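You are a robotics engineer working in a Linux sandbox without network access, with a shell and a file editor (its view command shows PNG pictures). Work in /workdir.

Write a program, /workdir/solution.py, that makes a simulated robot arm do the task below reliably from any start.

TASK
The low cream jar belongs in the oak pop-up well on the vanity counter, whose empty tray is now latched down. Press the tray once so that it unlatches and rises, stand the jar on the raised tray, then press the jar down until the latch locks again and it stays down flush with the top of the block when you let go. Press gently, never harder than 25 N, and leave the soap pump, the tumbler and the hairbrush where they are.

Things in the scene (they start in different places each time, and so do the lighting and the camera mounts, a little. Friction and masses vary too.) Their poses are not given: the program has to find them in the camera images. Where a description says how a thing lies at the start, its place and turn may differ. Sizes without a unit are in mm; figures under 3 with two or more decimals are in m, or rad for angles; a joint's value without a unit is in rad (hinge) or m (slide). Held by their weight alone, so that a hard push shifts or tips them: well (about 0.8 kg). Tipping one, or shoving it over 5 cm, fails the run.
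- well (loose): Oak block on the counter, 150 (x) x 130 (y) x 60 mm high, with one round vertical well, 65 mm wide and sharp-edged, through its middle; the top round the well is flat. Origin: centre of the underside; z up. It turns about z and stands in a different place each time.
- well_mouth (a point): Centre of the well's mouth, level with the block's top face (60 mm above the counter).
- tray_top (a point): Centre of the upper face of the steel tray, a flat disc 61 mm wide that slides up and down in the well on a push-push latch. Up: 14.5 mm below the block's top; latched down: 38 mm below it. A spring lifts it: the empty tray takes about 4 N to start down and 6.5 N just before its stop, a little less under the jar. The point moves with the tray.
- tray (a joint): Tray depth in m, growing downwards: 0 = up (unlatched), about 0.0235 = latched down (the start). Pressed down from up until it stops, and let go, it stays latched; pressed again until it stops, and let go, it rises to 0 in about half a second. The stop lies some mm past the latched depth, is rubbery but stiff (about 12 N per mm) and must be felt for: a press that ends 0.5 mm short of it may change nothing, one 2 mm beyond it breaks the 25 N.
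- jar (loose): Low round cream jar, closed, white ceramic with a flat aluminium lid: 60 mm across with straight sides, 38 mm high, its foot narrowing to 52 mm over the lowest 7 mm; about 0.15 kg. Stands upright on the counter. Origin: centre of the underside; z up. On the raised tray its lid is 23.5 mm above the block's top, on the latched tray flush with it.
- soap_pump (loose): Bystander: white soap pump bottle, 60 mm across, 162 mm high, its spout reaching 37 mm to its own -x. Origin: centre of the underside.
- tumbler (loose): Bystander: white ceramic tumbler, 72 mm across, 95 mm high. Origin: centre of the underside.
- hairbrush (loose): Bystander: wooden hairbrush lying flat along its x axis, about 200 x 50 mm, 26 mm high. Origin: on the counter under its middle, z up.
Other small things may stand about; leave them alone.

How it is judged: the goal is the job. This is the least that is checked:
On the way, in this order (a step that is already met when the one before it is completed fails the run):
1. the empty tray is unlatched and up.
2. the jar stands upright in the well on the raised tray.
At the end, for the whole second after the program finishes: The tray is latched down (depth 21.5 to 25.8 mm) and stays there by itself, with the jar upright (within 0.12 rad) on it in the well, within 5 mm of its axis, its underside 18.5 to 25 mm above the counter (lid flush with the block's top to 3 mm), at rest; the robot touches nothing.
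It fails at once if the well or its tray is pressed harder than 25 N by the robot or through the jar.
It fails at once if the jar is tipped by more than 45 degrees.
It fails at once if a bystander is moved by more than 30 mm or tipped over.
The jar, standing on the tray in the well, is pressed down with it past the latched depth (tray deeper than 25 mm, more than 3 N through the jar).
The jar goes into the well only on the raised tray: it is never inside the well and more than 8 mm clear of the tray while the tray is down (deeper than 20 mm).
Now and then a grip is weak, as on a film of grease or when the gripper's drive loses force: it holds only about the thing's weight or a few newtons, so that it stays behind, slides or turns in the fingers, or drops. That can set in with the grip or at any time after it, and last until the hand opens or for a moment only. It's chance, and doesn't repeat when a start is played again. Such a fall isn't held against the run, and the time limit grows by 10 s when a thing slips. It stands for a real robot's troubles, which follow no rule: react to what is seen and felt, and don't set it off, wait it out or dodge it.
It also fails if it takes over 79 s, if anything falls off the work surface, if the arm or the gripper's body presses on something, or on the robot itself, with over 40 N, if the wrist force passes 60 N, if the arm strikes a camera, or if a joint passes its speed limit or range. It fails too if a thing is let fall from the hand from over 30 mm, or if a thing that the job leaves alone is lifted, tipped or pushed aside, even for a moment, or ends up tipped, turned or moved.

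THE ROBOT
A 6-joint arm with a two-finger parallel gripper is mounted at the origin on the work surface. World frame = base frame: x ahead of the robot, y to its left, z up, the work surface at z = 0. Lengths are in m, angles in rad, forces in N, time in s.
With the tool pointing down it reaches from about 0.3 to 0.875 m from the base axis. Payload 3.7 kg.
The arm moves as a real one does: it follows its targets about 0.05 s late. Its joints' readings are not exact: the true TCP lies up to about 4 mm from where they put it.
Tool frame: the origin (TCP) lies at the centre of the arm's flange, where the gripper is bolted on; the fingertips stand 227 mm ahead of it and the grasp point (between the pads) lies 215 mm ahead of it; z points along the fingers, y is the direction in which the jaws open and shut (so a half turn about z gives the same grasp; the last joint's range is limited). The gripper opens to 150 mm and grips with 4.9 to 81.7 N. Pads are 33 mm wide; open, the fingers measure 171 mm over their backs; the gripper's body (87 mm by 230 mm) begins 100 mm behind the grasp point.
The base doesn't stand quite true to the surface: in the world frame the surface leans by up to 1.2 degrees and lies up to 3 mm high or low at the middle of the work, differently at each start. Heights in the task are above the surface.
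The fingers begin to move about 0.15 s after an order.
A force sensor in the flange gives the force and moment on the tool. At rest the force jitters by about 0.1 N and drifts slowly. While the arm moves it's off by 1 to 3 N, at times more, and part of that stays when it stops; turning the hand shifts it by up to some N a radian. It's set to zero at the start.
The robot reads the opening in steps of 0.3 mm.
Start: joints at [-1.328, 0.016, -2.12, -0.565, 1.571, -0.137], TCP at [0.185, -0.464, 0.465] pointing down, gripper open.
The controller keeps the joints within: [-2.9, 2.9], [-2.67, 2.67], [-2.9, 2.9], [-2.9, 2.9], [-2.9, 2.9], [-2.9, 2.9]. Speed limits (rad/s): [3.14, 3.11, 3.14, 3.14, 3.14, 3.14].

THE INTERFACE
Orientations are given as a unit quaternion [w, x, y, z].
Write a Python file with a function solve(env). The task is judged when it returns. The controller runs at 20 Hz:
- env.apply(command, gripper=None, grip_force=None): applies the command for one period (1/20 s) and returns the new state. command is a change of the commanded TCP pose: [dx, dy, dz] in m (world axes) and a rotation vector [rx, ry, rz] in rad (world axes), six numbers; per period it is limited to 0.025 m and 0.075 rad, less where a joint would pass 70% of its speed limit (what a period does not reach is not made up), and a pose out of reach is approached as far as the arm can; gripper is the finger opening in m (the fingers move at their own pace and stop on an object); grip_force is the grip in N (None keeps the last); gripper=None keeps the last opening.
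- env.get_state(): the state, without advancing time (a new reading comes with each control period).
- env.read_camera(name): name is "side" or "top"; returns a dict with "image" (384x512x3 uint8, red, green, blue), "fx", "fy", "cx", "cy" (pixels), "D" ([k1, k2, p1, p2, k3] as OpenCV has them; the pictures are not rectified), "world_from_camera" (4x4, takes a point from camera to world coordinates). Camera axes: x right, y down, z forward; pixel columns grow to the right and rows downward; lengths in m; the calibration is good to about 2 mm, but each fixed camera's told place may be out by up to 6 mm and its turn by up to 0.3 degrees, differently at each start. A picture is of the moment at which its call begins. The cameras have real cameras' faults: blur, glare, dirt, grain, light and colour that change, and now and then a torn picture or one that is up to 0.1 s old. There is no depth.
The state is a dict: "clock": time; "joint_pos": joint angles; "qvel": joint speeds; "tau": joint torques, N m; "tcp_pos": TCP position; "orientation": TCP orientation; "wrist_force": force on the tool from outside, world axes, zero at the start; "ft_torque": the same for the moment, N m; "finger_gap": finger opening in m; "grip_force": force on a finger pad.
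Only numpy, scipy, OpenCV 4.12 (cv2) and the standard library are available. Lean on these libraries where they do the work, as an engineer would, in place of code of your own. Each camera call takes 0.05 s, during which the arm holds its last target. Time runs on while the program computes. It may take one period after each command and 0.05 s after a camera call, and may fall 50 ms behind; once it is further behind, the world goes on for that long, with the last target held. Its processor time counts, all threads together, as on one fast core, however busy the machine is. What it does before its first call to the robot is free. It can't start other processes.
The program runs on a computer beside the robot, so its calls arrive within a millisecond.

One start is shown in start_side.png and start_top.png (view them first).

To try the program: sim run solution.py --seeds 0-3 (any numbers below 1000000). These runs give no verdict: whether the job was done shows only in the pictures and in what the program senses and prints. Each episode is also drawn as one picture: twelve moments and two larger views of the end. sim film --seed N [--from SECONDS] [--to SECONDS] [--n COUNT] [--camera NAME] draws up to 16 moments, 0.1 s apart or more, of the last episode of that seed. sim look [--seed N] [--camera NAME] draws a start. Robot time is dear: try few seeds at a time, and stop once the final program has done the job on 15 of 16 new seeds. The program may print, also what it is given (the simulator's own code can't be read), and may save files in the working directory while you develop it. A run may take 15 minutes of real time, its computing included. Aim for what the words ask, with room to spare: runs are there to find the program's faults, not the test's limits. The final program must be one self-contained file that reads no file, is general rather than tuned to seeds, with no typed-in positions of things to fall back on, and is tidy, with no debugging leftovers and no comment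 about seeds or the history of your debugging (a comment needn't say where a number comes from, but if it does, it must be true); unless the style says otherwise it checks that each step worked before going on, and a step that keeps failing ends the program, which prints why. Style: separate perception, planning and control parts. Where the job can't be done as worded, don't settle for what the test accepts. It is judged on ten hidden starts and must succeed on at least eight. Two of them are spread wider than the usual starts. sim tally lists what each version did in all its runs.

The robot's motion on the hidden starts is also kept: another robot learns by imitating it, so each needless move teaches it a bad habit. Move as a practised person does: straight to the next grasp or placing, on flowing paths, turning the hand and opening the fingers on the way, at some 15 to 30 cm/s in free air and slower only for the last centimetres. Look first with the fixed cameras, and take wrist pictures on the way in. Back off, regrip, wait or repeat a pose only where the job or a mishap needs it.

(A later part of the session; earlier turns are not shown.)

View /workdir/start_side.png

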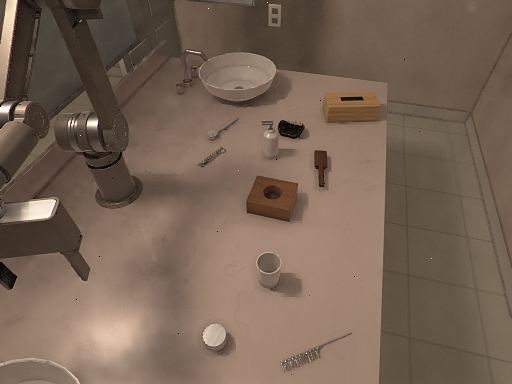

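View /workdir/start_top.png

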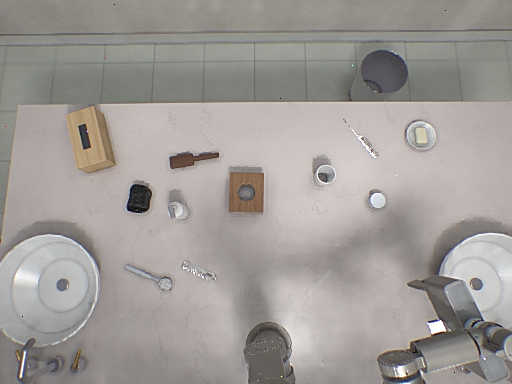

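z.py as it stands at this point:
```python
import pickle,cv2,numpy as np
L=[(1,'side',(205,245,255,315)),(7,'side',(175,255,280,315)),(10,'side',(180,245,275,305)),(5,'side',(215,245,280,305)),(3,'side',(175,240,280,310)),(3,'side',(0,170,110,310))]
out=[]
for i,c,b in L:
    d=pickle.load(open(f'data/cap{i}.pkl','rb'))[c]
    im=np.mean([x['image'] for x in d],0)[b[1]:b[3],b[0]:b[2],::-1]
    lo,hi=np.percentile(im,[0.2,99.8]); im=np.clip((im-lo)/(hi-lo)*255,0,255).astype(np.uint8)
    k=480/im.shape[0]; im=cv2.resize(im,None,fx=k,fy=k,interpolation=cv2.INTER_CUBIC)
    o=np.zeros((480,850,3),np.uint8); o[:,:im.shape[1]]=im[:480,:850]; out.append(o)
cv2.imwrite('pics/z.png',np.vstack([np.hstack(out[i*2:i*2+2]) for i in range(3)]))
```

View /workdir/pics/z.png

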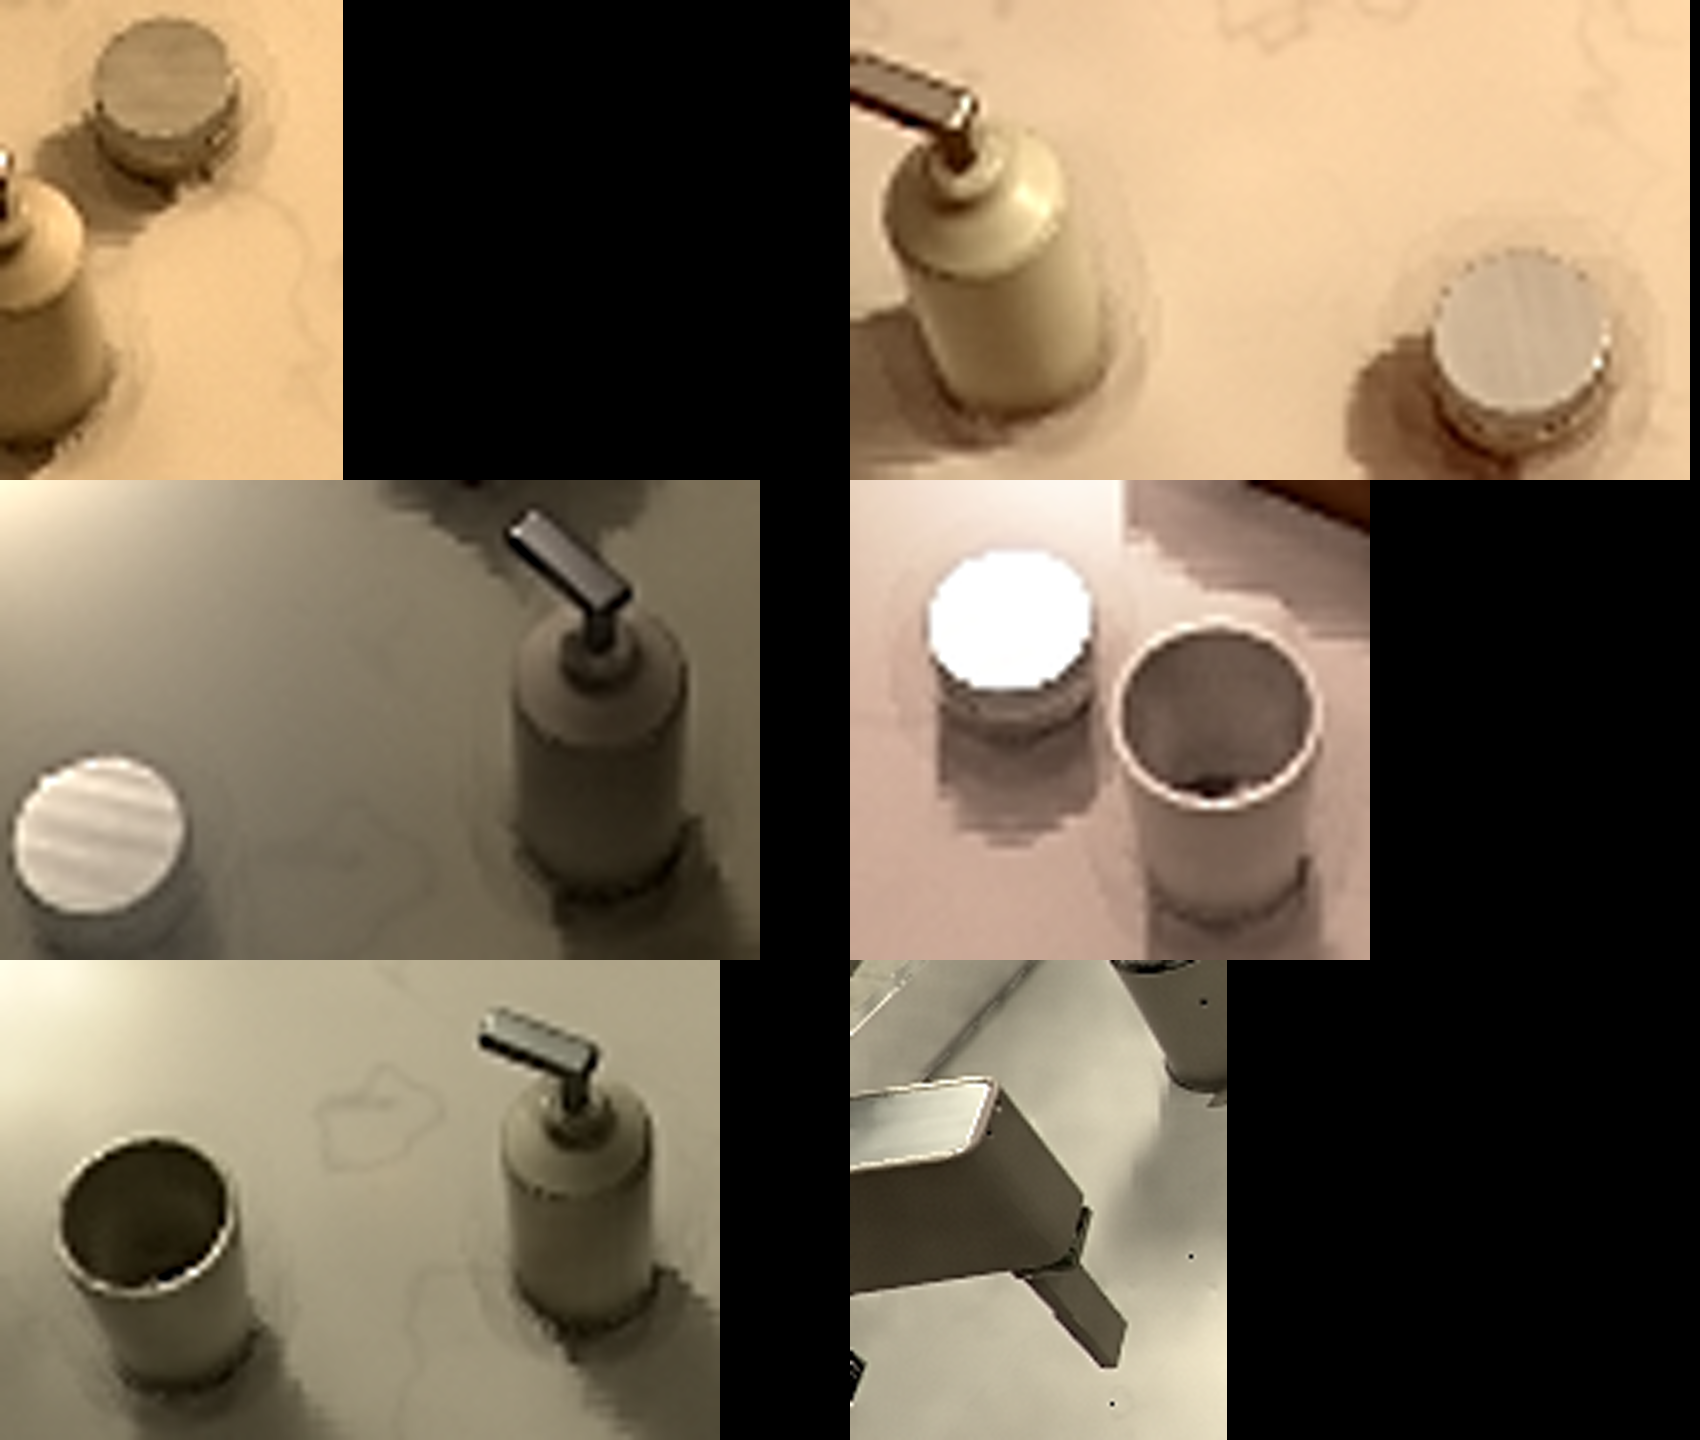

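```bash
cd /workdir; cat > p_head.py <<'E'
"""Unlatch the pop-up well's tray, stand the cream jar on it and press it down until it locks.

Perception matches 3-D outlines of the things against the edges seen by the two fixed cameras.
Planning picks the hand's turn and the height of each move. Control follows smooth paths and
feels for the tray, the rim of the well and the latch's stop with the wrist sensor.
All lengths are in m. Hand positions are those of the point between the fingertips.
"""
from dataclasses import dataclass

import cv2
import numpy as np
from scipy import ndimage
from scipy.interpolate import BSpline
from scipy.optimize import least_squares
from scipy.spatial.transform import Rotation

cv2.setNumThreads(1)

BLOCK_HALF = np.array([0.075, 0.065])
BLOCK_HEIGHT = 0.060
WELL_RADIUS = 0.0325
TRAY_UP = 0.0145            # the tray's face below the block's top
TRAY_LATCHED = 0.038
JAR_RADIUS = 0.030
JAR_HEIGHT = 0.038
TOOL_LENGTH = 0.227         # flange to fingertips
BODY_RISE = 0.112           # fingertips to the gripper's body
BODY_HALF = np.array([0.0435, 0.115])
PAD_HALF_WIDTH = 0.0165
FINGER_THICKNESS = 0.0105
REACH = (0.28, 0.89)
PERIOD = 0.05
UP = np.array([0.0, 0.0, 1.0])


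class Failure(Exception):
    """A step did not work and cannot be put right."""


E
cat > p_perc.py <<'E'
# ======================================================================== perception

class View:
    """One camera's undistorted picture and its edges."""
    ZOOM = 2

    def __init__(self, shots):
        shot = shots[0]
        lens = np.array([[shot["fx"], 0, shot["cx"]], [0, shot["fy"], shot["cy"]], [0, 0, 1]])
        self.K = np.diag([self.ZOOM, self.ZOOM, 1.0]) @ lens
        self.pose = np.array(shot["world_from_camera"], float)
        frames = np.sort(np.array([s["image"] for s in shots], np.float32), axis=0)
        image = (frames[1:-1] if len(frames) > 2 else frames).mean(0)   # drops torn frames
        size = (image.shape[1] * self.ZOOM, image.shape[0] * self.ZOOM)
        maps = cv2.initUndistortRectifyMap(lens, np.array(shot["D"]), None, self.K, size, cv2.CV_32FC1)
        self.log = cv2.remap(np.log(image + 12), *maps, cv2.INTER_CUBIC, borderMode=cv2.BORDER_REPLICATE)
        smooth = cv2.GaussianBlur(self.log, (0, 0), 1.0)
        gx, gy = cv2.Sobel(smooth, -1, 1, 0), cv2.Sobel(smooth, -1, 0, 1)
        add = np.ones((1, 3), np.float32)
        xx, yy, xy = (cv2.transform(a, add) for a in (gx * gx, gy * gy, gx * gy))
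        floor = 4 * float(np.median((xx + yy)[::4, ::4])) + 0.003
        # Edge direction as a doubled angle, so that dark-to-light and light-to-dark count alike.
        tensor = cv2.merge([xx - yy, 2 * xy, xx + yy])
        wide = cv2.GaussianBlur(tensor, (0, 0), 1.2)
        self.coarse = wide[..., :2] / (wide[..., 2:] + floor)
        local = cv2.GaussianBlur(xx + yy, (0, 0), 2.5) + floor
        self.fine = tensor[..., :2] / np.sqrt((tensor[..., 2] + floor) * local)[..., None]

    @property
    def eye(self):
        return self.pose[:3, 3]

    def rays(self, points):
        return (points - self.eye) @ self.pose[:3, :3] @ self.K.T

    def project(self, points):
        rays = self.rays(points)
        return rays[..., :2] / rays[..., 2:]

    def to_plane(self, pixel, z):
        ray = self.pose[:3, :3] @ np.linalg.solve(self.K, [*pixel, 1.0])
        return self.eye + ray * (z - self.eye[2]) / ray[2]

    def match(self, edges, outline, places):
        """How well the outline lies along the edges (-1 to 1) at each of some nearby places."""
        points, tangents = outline
        middle = places.mean(0) + points
        along = self.project(middle + 1e-3 * tangents) - self.project(middle)
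        angle = 2 * np.arctan2(along[:, 1], along[:, 0])
        normals = -np.stack([np.cos(angle), np.sin(angle)], 1).astype(np.float32)
        base = self.rays(places).astype(np.float32)
        offset = (points @ self.pose[:3, :3] @ self.K.T).astype(np.float32)
        u, v, w = (base[:, i, None] + offset[:, i] for i in range(3))
        found = cv2.remap(edges, u / w, v / w, cv2.INTER_LINEAR)
        return found.reshape(len(places), -1) @ normals.ravel() / len(points)


def arc(radius, z, count, middle=0.0, span=2 * np.pi):
    a = middle + span * ((np.arange(count) + 0.5) / count - 0.5)
    return (np.stack([radius * np.cos(a), radius * np.sin(a), np.full(count, z)], 1),
            np.stack([-np.sin(a), np.cos(a), np.zeros(count)], 1))


def line(start, end, count):
    start, end = np.array(start, float), np.array(end, float)
    steps = (np.arange(count)[:, None] + 0.5) / count
    return start + steps * (end - start), np.tile((end - start) / np.linalg.norm(end - start), (count, 1))


def join(parts):
    return tuple(np.vstack(p) for p in zip(*parts))


def flanks(eye, lower, upper, spacing):
    """The two side outlines of an upright cone between two (radius, z) rings."""
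    slant = np.hypot(*eye[:2]) / np.linalg.norm(eye)
    count = int(round((upper[1] - lower[1]) * slant / spacing))
    across = np.array([-eye[1], eye[0]]) / np.hypot(*eye[:2])
    return [line([*(s * lower[0] * across), lower[1]], [*(s * upper[0] * across), upper[1]], count)
            for s in (-1, 1) if count]


def jar_outline(eye):
    """Each outline is that seen from `eye`, which is given relative to the thing's origin."""
    return join([arc(JAR_RADIUS - 0.0005, JAR_HEIGHT, 32)]
                + flanks(eye, (JAR_RADIUS, 0.007), (JAR_RADIUS, JAR_HEIGHT), 0.006))


def tumbler_outline(eye):
    facing = np.arctan2(eye[1], eye[0])
    return join([arc(0.033, 0.095, 28), arc(0.031, 0.002, 8, facing, 2.6)]
                + flanks(eye, (0.031, 0.0), (0.036, 0.095), 0.008))


def pump_outline(eye):
    facing = np.arctan2(eye[1], eye[0])
    return join([arc(0.030, PUMP_SHOULDER, 22, facing, 5.0), arc(0.030, 0.002, 10, facing, 2.6)]
                + flanks(eye, (0.030, 0.0), (0.030, PUMP_SHOULDER), 0.008))


def block_outline(eye, yaw):
    signs = np.array([[1, 1], [-1, 1], [-1, -1], [1, -1]])
    corners = Rotation.from_rotvec(yaw * UP).apply(np.c_[signs * BLOCK_HALF, np.zeros(4)])
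    top = BLOCK_HEIGHT * UP
    parts = [arc(WELL_RADIUS, BLOCK_HEIGHT, 32)]
    for a, b in zip(corners, np.roll(corners, -1, 0)):
        parts.append(line(a + top, b + top, 14))
        outward = (a + b) / np.linalg.norm(a + b)
        if outward @ (eye - a) > 0.3 * np.linalg.norm(eye):
            parts.append(line(a, b, 7))
    return join(parts)


PUMP_SHOULDER = 0.100
OUTLINES = {"jar": jar_outline, "tumbler": tumbler_outline, "pump": pump_outline}


def patch(centre, half, step):
    """A level square of places round a centre."""
    ticks = np.arange(-round(half / step), round(half / step) + 1) * step
    return centre + np.stack(np.meshgrid(ticks, ticks, [0.0], indexing="ij"), -1).reshape(-1, 3)


def refine(view, outline, place, half):
    """The best place for an outline near a given one, at the same height, and its match."""
    for extent, step in ((half, 0.0012), (0.0012, 0.0003)):
        places = patch(place, extent, step)
        scores = view.match(view.fine, outline, places)
        place = places[scores.argmax()]
    return place, float(scores.max())


def fit_block(view, place, yaws, half):
    """The block's best (place, yaw, match) in one view."""
    places = patch(place, half, 0.004)
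    scores = np.array([view.match(view.coarse, block_outline(view.eye - place, y), places) for y in yaws])
    turn, index = np.unravel_index(scores.argmax(), scores.shape)
    fits = [(*refine(view, block_outline(view.eye - place, y), places[index], 0.005), y)
            for y in yaws[turn] + np.radians(np.arange(-4, 4.1, 1.0))]
    place, score, yaw = max(fits, key=lambda f: f[1])
    return place, yaw, score


def find_block(top, side):
    """Try the block's outline on each wood-coloured blob; return its fit in both views."""
    red = cv2.GaussianBlur(top.log[::2, ::2, 0] - top.log[::2, ::2, 2], (0, 0), 6)
    red -= cv2.blur(red, (81, 81))
    rows, columns = np.nonzero((red == ndimage.maximum_filter(red, 31)) & (red > 0.02))
    blobs = [top.to_plane((2 * columns[i], 2 * rows[i]), BLOCK_HEIGHT) * [1, 1, 0]
             for i in np.argsort(-red[rows, columns])]
    best = None
    for blob in [b for b in blobs if b[0] > 0 and REACH[0] < np.hypot(*b[:2]) < REACH[1]][:6]:
        above = fit_block(top, blob, np.radians(np.arange(0, 180, 6)), 0.044)
        aside = fit_block(side, above[0], above[1] + np.array([0, np.pi / 2]), 0.036)
        if best is None or above[2] + aside[2] > best[0][2] + best[1][2]:
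            best = above, aside
        if min(above[2], aside[2]) > 0.6:
            break
    if best is None or best[0][2] + best[1][2] < 0.7:
        raise Failure("the oak block is not to be seen")
    return best


def search(views, shifts, outline, z, step=0.005, tile=24):
    """Candidate places [(match, place)] of a round thing, best first, over the arm's whole reach.

    `shifts` are where each view sees things, relative to where they are.
    """
    xs = np.arange(0.1, REACH[1], step)
    ys = np.arange(-REACH[1], REACH[1], step)
    grid = np.stack(np.meshgrid(xs, ys, [z], indexing="ij"), -1)[:, :, 0]
    radius = np.hypot(grid[..., 0], grid[..., 1])
    reachable = (radius > REACH[0]) & (radius < REACH[1])
    total = np.zeros(radius.shape)
    for view, shift in zip(views, shifts):
        scores = np.zeros(radius.shape)
        for i in range(0, len(xs), tile):
            for j in range(0, len(ys), tile):
                cell = np.s_[i:i + tile, j:j + tile]
                places = grid[cell][reachable[cell]] + shift
                if len(places):
                    scores[cell][reachable[cell]] = view.match(
                        view.coarse, outline(view.eye - places.mean(0)), places)
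        total += (0.85 * ndimage.maximum_filter(scores, 3) + 0.15 * scores) / len(views)
    peaks = (total == ndimage.maximum_filter(total, 7)) & (total > 0.1)
    order = np.argsort(-total[peaks])[:12]
    return list(zip(total[peaks][order], grid[peaks][order]))


def adjust(views, sightings):
    """Fit the counter's plane, the cameras' small errors and the things' places to all sightings.

    `sightings` maps each name to its height and its (view index, pixel, weight) list.
    Returns the places and the plane, and corrects the views' poses.
    """
    names = list(sightings)
    spread = np.r_[0.002, 0.010, 0.010, np.tile([0.003] * 6, len(views))]
    told = [view.pose.copy() for view in views]

    def unpack(x):
        plane = Plane(*x[:3])
        for view, pose, error in zip(views, told, x[3:len(spread)].reshape(-1, 6)):
            view.pose[:3, :3] = cv2.Rodrigues(error[:3])[0] @ pose[:3, :3]
            view.pose[:3, 3] = pose[:3, 3] + error[3:]
        return {n: plane.point(xy) for n, xy in zip(names, x[len(spread):].reshape(-1, 2))}, plane

    def residuals(x):
        places = unpack(x)[0]
        return np.concatenate([x[:len(spread)] / spread] + [
            (views[k].project(places[name] + height * UP) - pixel) * weight
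            for name, (height, seen) in sightings.items() for k, pixel, weight in seen])

    guess = [views[seen[0][0]].to_plane(seen[0][1], height)[:2] for height, seen in sightings.values()]
    start = np.r_[np.zeros(len(spread)), np.ravel(guess)]
    return unpack(least_squares(residuals, start, loss="soft_l1", f_scale=2.0, x_scale=0.003, max_nfev=15).x)


@dataclass
class Plane:
    """The counter: its height in the middle of the arm's reach, and its slopes."""
    height: float
    slope_x: float
    slope_y: float

    def point(self, xy):
        return np.array([xy[0], xy[1], self.height + self.slope_x * (xy[0] - np.mean(REACH)) + self.slope_y * xy[1]])


def survey(views):
    top, side = views
    fits = find_block(top, side)
    block = (fits[0][0] + fits[1][0]) / 2
    shifts = [fit[0] - block for fit in fits]
    yaw = max(fits, key=lambda f: f[2])[1]
    sightings = {"block": (BLOCK_HEIGHT, [(k, views[k].project(f[0] + BLOCK_HEIGHT * UP), 3.0) for k, f in enumerate(fits)])}
    cands = {}
    for name, outline in OUTLINES.items():
        cands[name] = [(s, p) for s, p in search(views, shifts, outline, 0.0) if np.linalg.norm(p - block) > 0.09]
    return fits, shifts, cands
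E
cat > t1.py <<'E'
import pickle,time,sys
exec(open('p_head.py').read()+open('p_perc.py').read())
np.set_printoptions(precision=3,suppress=True,linewidth=200)
tiles=[]
for i in range(12):
    d=pickle.load(open(f'data/cap{i}.pkl','rb'))
    t=time.process_time()
    V=[View(d['top']),View(d['side'])]; t1=time.process_time()
    fits,sh,c=survey(V)
    print(i,'t %.2f %.2f'%(t1-t,time.process_time()-t1),[(f[0][:2],round(float(np.degrees(f[1]))),round(f[2],2)) for f in fits])
    for n in c: print('   ',n,[(round(float(s),2),p[:2]) for s,p in c[n][:3]])
    for n in c:
      for v,s in zip(V,sh):
        p=c[n][0][1]+s; o=OUTLINES[n](v.eye-p); p,sc=refine(v,o,p,0.012)
        px=v.project(o[0]+p); m=px.mean(0).astype(int)
        im=np.exp(cv2.getRectSubPix(v.log,(110,110),tuple(m.astype(float))))[...,::-1]; im=cv2.normalize(im,None,0,255,cv2.NORM_MINMAX).astype(np.uint8)
        im=cv2.resize(im,None,fx=3,fy=3,interpolation=cv2.INTER_CUBIC)
        for q in px: cv2.circle(im,tuple(np.round((q-m+55)*3-.5).astype(int)),1,(0,0,255),-1)
        cv2.putText(im,'%d %.2f'%(i,sc),(5,20),0,.6,(0,255,0),2); tiles.append(im)
for k in range(2): cv2.imwrite(f'pics/o{k}.png',np.vstack([np.hstack(tiles[i*6:i*6+6]) for i in range(6*k,6*k+6)]))
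E
python3 t1.py
```

View /workdir/pics/o0.png

```text
0 t 0.20 0.32 [(array([0.59 , 0.069]), 146, 0.53), (array([0.584, 0.077]), 146, 1.39)]
    jar [(0.85, array([ 0.565, -0.165])), (0.6, array([ 0.6 , -0.24])), (0.56, array([ 0.615, -0.275]))]
    tumbler [(0.8, array([ 0.61, -0.26])), (0.5, array([0.54 , 0.365])), (0.45, array([ 0.555, -0.15 ]))]
    pump [(0.72, array([ 0.61, -0.26])), (0.58, array([0.545, 0.36 ])), (0.49, array([ 0.56 , -0.155]))]
1 t 0.18 0.20 [(array([0.435, 0.054]), 6, 1.18), (array([0.442, 0.05 ]), 6, 1.3)]
    jar [(0.74, array([ 0.505, -0.19 ])), (0.63, array([0.485, 0.335])), (0.48, array([0.47, 0.4 ]))]
    tumbler [(0.81, array([0.485, 0.325])), (0.45, array([ 0.485, -0.315])), (0.36, array([0.555, 0.465]))]
    pump [(0.79, array([0.485, 0.32 ])), (0.58, array([ 0.485, -0.315])), (0.42, array([ 0.495, -0.175]))]
2 t 0.15 0.20 [(array([ 0.428, -0.038]), 151, 0.78), (array([ 0.434, -0.039]), 152, 1.43)]
    jar [(0.6, array([ 0.435, -0.25 ])), (0.55, array([0.495, 0.37 ])), (0.5, array([0.235, 0.765]))]
    tumbler [(0.79, array([0.49 , 0.355])), (0.49, array([ 0.635, -0.205])), (0.31, array([ 0.425, -0.23 ]))]
    pump [(0.73, array([0.49 , 0.355])), (0.65, array([ 0.635, -0.205])), (0.34, array([ 0.43 , -0.235]))]
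3 t 0.15 0.20 [(array([0.447, 0.142]), 32, 0.97), (array([0.451, 0.131]), 30, 1.35)]
    jar [(0.64, array([0.385, 0.45 ])), (0.63, array([ 0.445, -0.27 ])), (0.56, array([ 0.465, -0.305]))]
    tumbler [(0.82, array([ 0.455, -0.29 ])), (0.56, array([ 0.615, -0.23 ])), (0.43, array([ 0.5 , -0.34]))]
    pump [(0.81, array([ 0.455, -0.29 ])), (0.67, array([ 0.61 , -0.225])), (0.4, array([ 0.5  , -0.345]))]
4 t 0.14 0.19 [(array([0.506, 0.061]), 151, 1.09), (array([0.505, 0.063]), 151, 1.06)]
    jar [(0.67, array([0.49 , 0.445])), (0.54, array([ 0.49 , -0.285])), (0.45, array([0.71 , 0.325]))]
    tumbler [(0.53, array([ 0.49, -0.29])), (0.46, array([ 0.645, -0.23 ])), (0.39, array([0.49 , 0.425]))]
    pump [(0.54, array([ 0.645, -0.23 ])), (0.52, array([ 0.49, -0.29])), (0.39, array([0.49 , 0.425]))]
5 t 0.16 0.19 [(array([ 0.611, -0.031]), 165, 1.13), (array([ 0.612, -0.033]), 165, 1.23)]
    jar [(0.75, array([ 0.515, -0.19 ])), (0.61, array([ 0.595, -0.225])), (0.61, array([ 0.615, -0.265]))]
    tumbler [(0.86, array([ 0.605, -0.245])), (0.52, array([0.475, 0.325])), (0.44, array([ 0.51 , -0.175]))]
    pump [(0.79, array([ 0.605, -0.245])), (0.62, array([0.475, 0.32 ])), (0.45, array([0.5  , 0.235]))]
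6 t 0.15 0.19 [(array([0.522, 0.128]), 171, 1.13), (array([0.526, 0.137]), 171, 1.41)]
    jar [(0.55, array([ 0.44, -0.3 ])), (0.51, array([0.55 , 0.335])), (0.45, array([0.72 , 0.395]))]
    tumbler [(0.63, array([0.555, 0.34 ])), (0.5, array([ 0.63, -0.25])), (0.27, array([0.57, 0.48]))]
    pump [(0.63, array([0.555, 0.335])), (0.6, array([ 0.635, -0.255])), (0.29, array([ 0.435, -0.285]))]
7 t 0.15 0.19 [(array([0.474, 0.143]), 161, 1.05), (array([0.473, 0.147]), 162, 1.32)]
    jar [(0.64, array([ 0.61 , -0.305])), (0.54, array([0.22 , 0.765])), (0.49, array([ 0.44 , -0.345]))]
    tumbler [(0.74, array([0.47, 0.39])), (0.51, array([ 0.43 , -0.325])), (0.33, array([ 0.6  , -0.285]))]
    pump [(0.69, array([0.47, 0.39])), (0.6, array([ 0.43 , -0.325])), (0.36, array([ 0.595, -0.285]))]
8 t 0.14 0.18 [(array([0.557, 0.04 ]), 19, 0.91), (array([0.552, 0.035]), 20, 1.29)]
    jar [(0.78, array([ 0.4 , -0.28])), (0.55, array([ 0.58 , -0.235])), (0.51, array([0.51, 0.35]))]
    tumbler [(0.78, array([0.51 , 0.345])), (0.59, array([ 0.57, -0.22])), (0.4, array([ 0.39 , -0.265]))]
    pump [(0.71, array([0.51, 0.34])), (0.71, array([ 0.57, -0.22])), (0.45, array([ 0.395, -0.265]))]
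9 t 0.14 0.16 [(array([0.481, 0.003]), 20, 0.87), (array([0.468, 0.003]), 19, 1.4)]
    jar [(0.67, array([0.55, 0.38])), (0.56, array([ 0.61, -0.22])), (0.44, array([ 0.59, -0.17]))]
    tumbler [(0.8, array([ 0.6, -0.2])), (0.41, array([ 0.395, -0.325])), (0.35, array([0.55 , 0.365]))]
    pump [(0.75, array([ 0.6, -0.2])), (0.62, array([ 0.395, -0.325])), (0.4, array([0.55, 0.36]))]
10 t 0.13 0.16 [(array([ 0.494, -0.038]), 156, 1.22), (array([ 0.49 , -0.027]), 156, 1.32)]
    jar [(0.89, array([ 0.465, -0.315])), (0.6, array([0.225, 0.775])), (0.6, array([0.455, 0.315]))]
    tumbler [(0.8, array([0.455, 0.31 ])), (0.51, array([ 0.625, -0.245])), (0.42, array([ 0.455, -0.3  ]))]
    pump [(0.76, array([0.455, 0.305])), (0.69, array([ 0.625, -0.245])), (0.5, array([ 0.455, -0.305]))]
11 t 0.13 0.16 [(array([0.495, 0.001]), 147, 0.99), (array([0.503, 0.001]), 148, 1.29)]
    jar [(0.58, array([ 0.69, -0.16])), (0.48, array([ 0.505, -0.32 ])), (0.47, array([0.23 , 0.365]))]
    tumbler [(0.72, array([ 0.495, -0.305])), (0.54, array([0.43 , 0.335])), (0.32, array([0.52 , 0.485]))]
    pump [(0.62, array([ 0.495, -0.305])), (0.61, array([0.435, 0.32 ])), (0.31, array([0.23, 0.36]))]
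```

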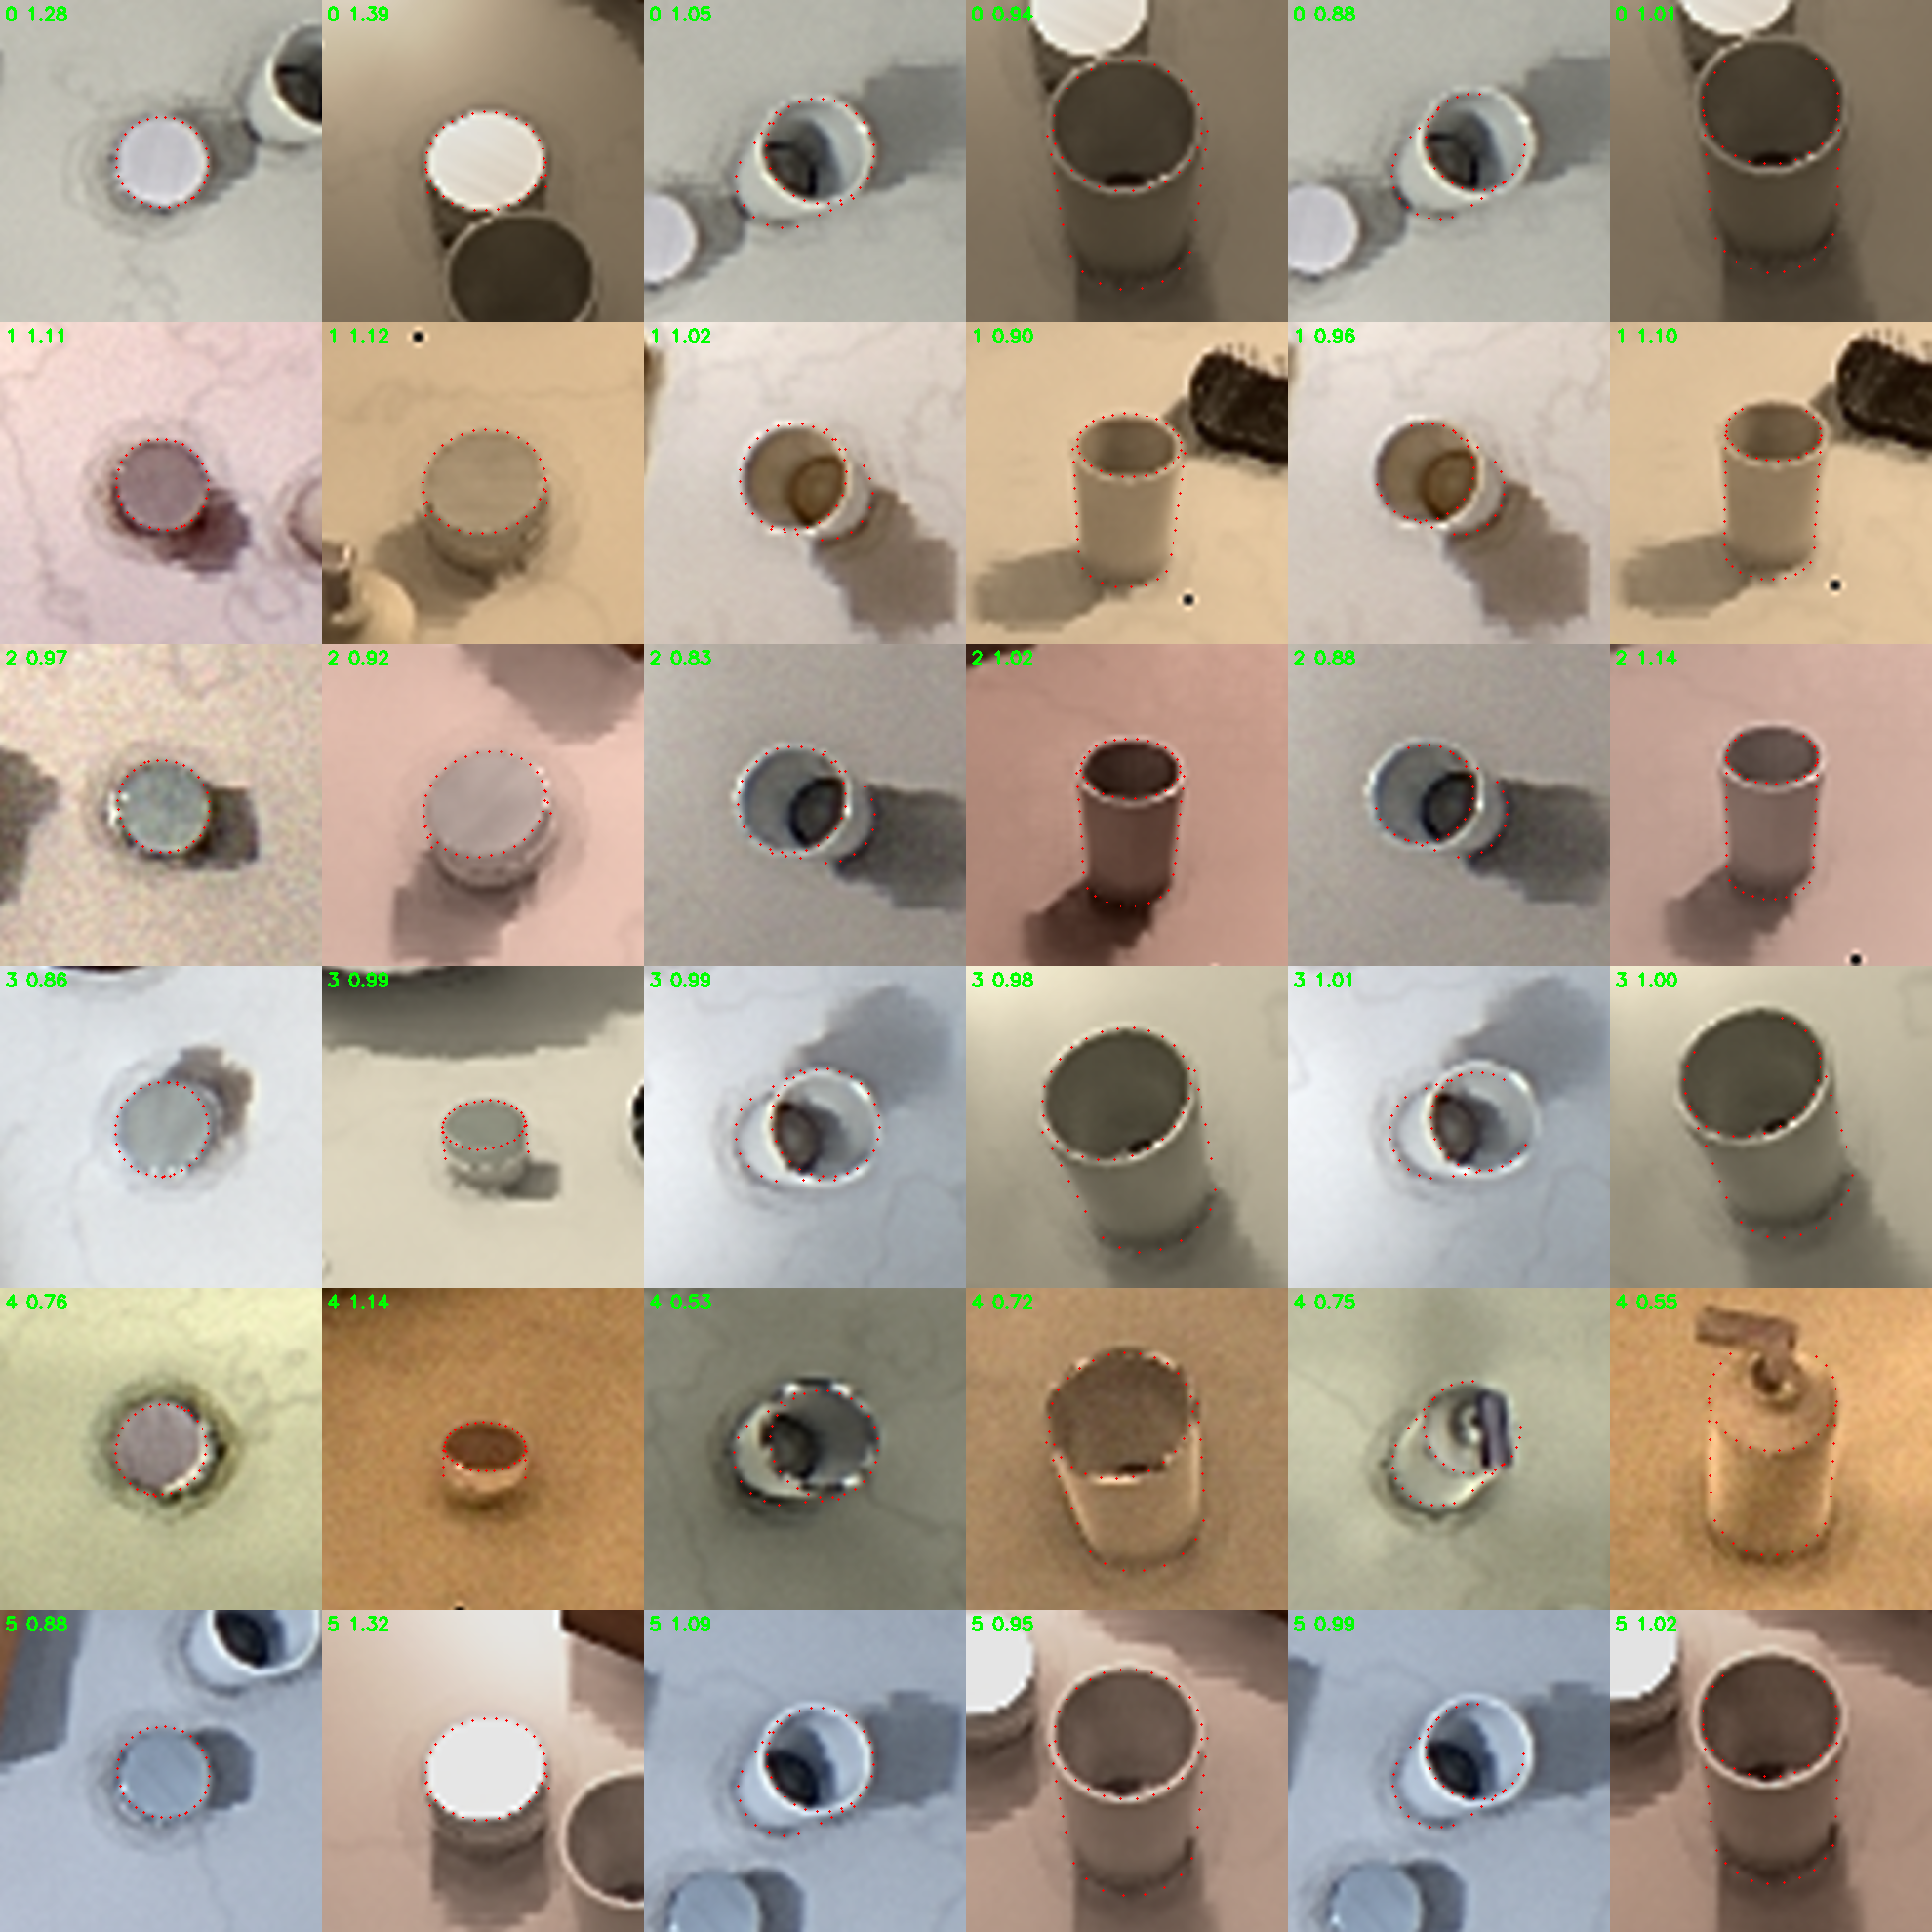

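```bash
cd /workdir; cat > t2.py <<'E'
import pickle,time,sys
exec(open('p_head.py').read()+open('p_perc.py').read())
np.set_printoptions(precision=3,suppress=True,linewidth=200)
S=[];tiles=[]
for i in range(12):
    d=pickle.load(open(f'data/cap{i}.pkl','rb'))
    V=[View(d['top']),View(d['side'])]
    fits,sh,c=survey(V)
    P={'jar':c['jar'][0][1],'tumbler':c['tumbler'][0][1]}
    P['pump']=[p for s,p in c['pump'] if np.linalg.norm(p-P['tumbler'])>.06][0]
    S.append((V,sh,P))
    for v,f in zip(V,fits):
        p=f[0];o=block_outline(v.eye-p,f[1]);px=v.project(o[0]+p); m=px.mean(0).astype(int)
        im=np.exp(cv2.getRectSubPix(v.log,(150,150),tuple(m.astype(float))))[...,::-1]; im=cv2.normalize(im,None,0,255,cv2.NORM_MINMAX).astype(np.uint8)
        im=cv2.resize(im,None,fx=2,fy=2,interpolation=cv2.INTER_CUBIC)
        for q in px: cv2.circle(im,tuple(np.round((q-m+75)*2-.5).astype(int)),1,(0,255,0),-1)
        tiles.append(im)
cv2.imwrite(f'pics/o0.png',np.vstack([np.hstack(tiles[i*6:i*6+6]) for i in range(4)]))
def ev(name,f):
    return np.mean([[refine(v,f(v.eye-P[name]-s),P[name]+s,0.012)[1] for v,s in zip(V,sh)] for V,sh,P in S],0)
fa=lambda e:np.arctan2(e[1],e[0])
for r in(.027,.028,.0285,.029,.0295,.030): print('jar',r,ev('jar',lambda e:arc(r,.038,32)))
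for r,z in((.026,0),(.028,.003),(.03,.007),(.03,.012),(.03,.02),(.03,.024),(.03,.027)): print('jar foot',r,z,ev('jar',lambda e:join([arc(.029,.038,32),arc(r,z,10,fa(e),2.4)])))
for r in(.03,.031,.032,.033,.034,.036):
  for rb in (.028,.030,.032): print('tum',r,rb,ev('tumbler',lambda e:join([arc(r,.095,28),arc(rb,.002,8,fa(e),2.6)]+flanks(e,(rb,0),(.036,.095),.008))))
for h in(.09,.095,.1,.105,.11,.115): print('pump',h,ev('pump',lambda e:join([arc(.03,h,22,fa(e),5),arc(.03,.002,10,fa(e),2.6)]+flanks(e,(.03,0),(.03,h),.008))))
for r in (.01,.012,.014):
 for h in(.11,.115,.12,.125,.13): print('pumpneck',r,h,ev('pump',lambda e:join([pump_outline(e),arc(r,h,12,fa(e),4.5)])))
E
python3 t2.py
```

View /workdir/pics/o0.png

```text
jar 0.027 [0.821 0.899]
jar 0.028 [0.905 1.11 ]
jar 0.0285 [0.925 1.174]
jar 0.029 [0.944 1.206]
jar 0.0295 [0.943 1.193]
jar 0.03 [0.923 1.141]
jar foot 0.026 0 [0.852 1.043]
jar foot 0.028 0.003 [0.862 1.038]
jar foot 0.03 0.007 [0.874 1.031]
jar foot 0.03 0.012 [0.859 1.064]
jar foot 0.03 0.02 [0.831 1.054]
jar foot 0.03 0.024 [0.829 1.036]
jar foot 0.03 0.027 [0.848 1.02 ]
tum 0.03 0.028 [0.895 0.944]
tum 0.03 0.03 [0.873 0.959]
tum 0.03 0.032 [0.86  0.917]
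tum 0.031 0.028 [0.94  1.022]
tum 0.031 0.03 [0.908 1.045]
tum 0.031 0.032 [0.894 1.013]
tum 0.032 0.028 [0.962 1.007]
tum 0.032 0.03 [0.938 1.029]
tum 0.032 0.032 [0.899 1.003]
tum 0.033 0.028 [0.942 0.921]
tum 0.033 0.03 [0.92  0.931]
tum 0.033 0.032 [0.879 0.897]
tum 0.034 0.028 [0.869 0.885]
tum 0.034 0.03 [0.854 0.885]
tum 0.034 0.032 [0.81  0.828]
tum 0.036 0.028 [0.718 0.762]
tum 0.036 0.03 [0.708 0.738]
tum 0.036 0.032 [0.709 0.688]
pump 0.09 [0.758 0.836]
pump 0.095 [0.767 0.866]
pump 0.1 [0.752 0.849]
pump 0.105 [0.734 0.87 ]
pump 0.11 [0.717 0.87 ]
pump 0.115 [0.698 0.825]
pumpneck 0.01 0.11 [0.63  0.766]
pumpneck 0.01 0.115 [0.621 0.784]
pumpneck 0.01 0.12 [0.615 0.759]
pumpneck 0.01 0.125 [0.62  0.751]
pumpneck 0.01 0.13 [0.625 0.732]
pumpneck 0.012 0.11 [0.628 0.784]
pumpneck 0.012 0.115 [0.628 0.798]
pumpneck 0.012 0.12 [0.621 0.797]
pumpneck 0.012 0.125 [0.615 0.745]
pumpneck 0.012 0.13 [0.617 0.725]
pumpneck 0.014 0.11 [0.643 0.815]
pumpneck 0.014 0.115 [0.622 0.805]
pumpneck 0.014 0.12 [0.615 0.787]
pumpneck 0.014 0.125 [0.61  0.749]
pumpneck 0.014 0.13 [0.609 0.712]
```

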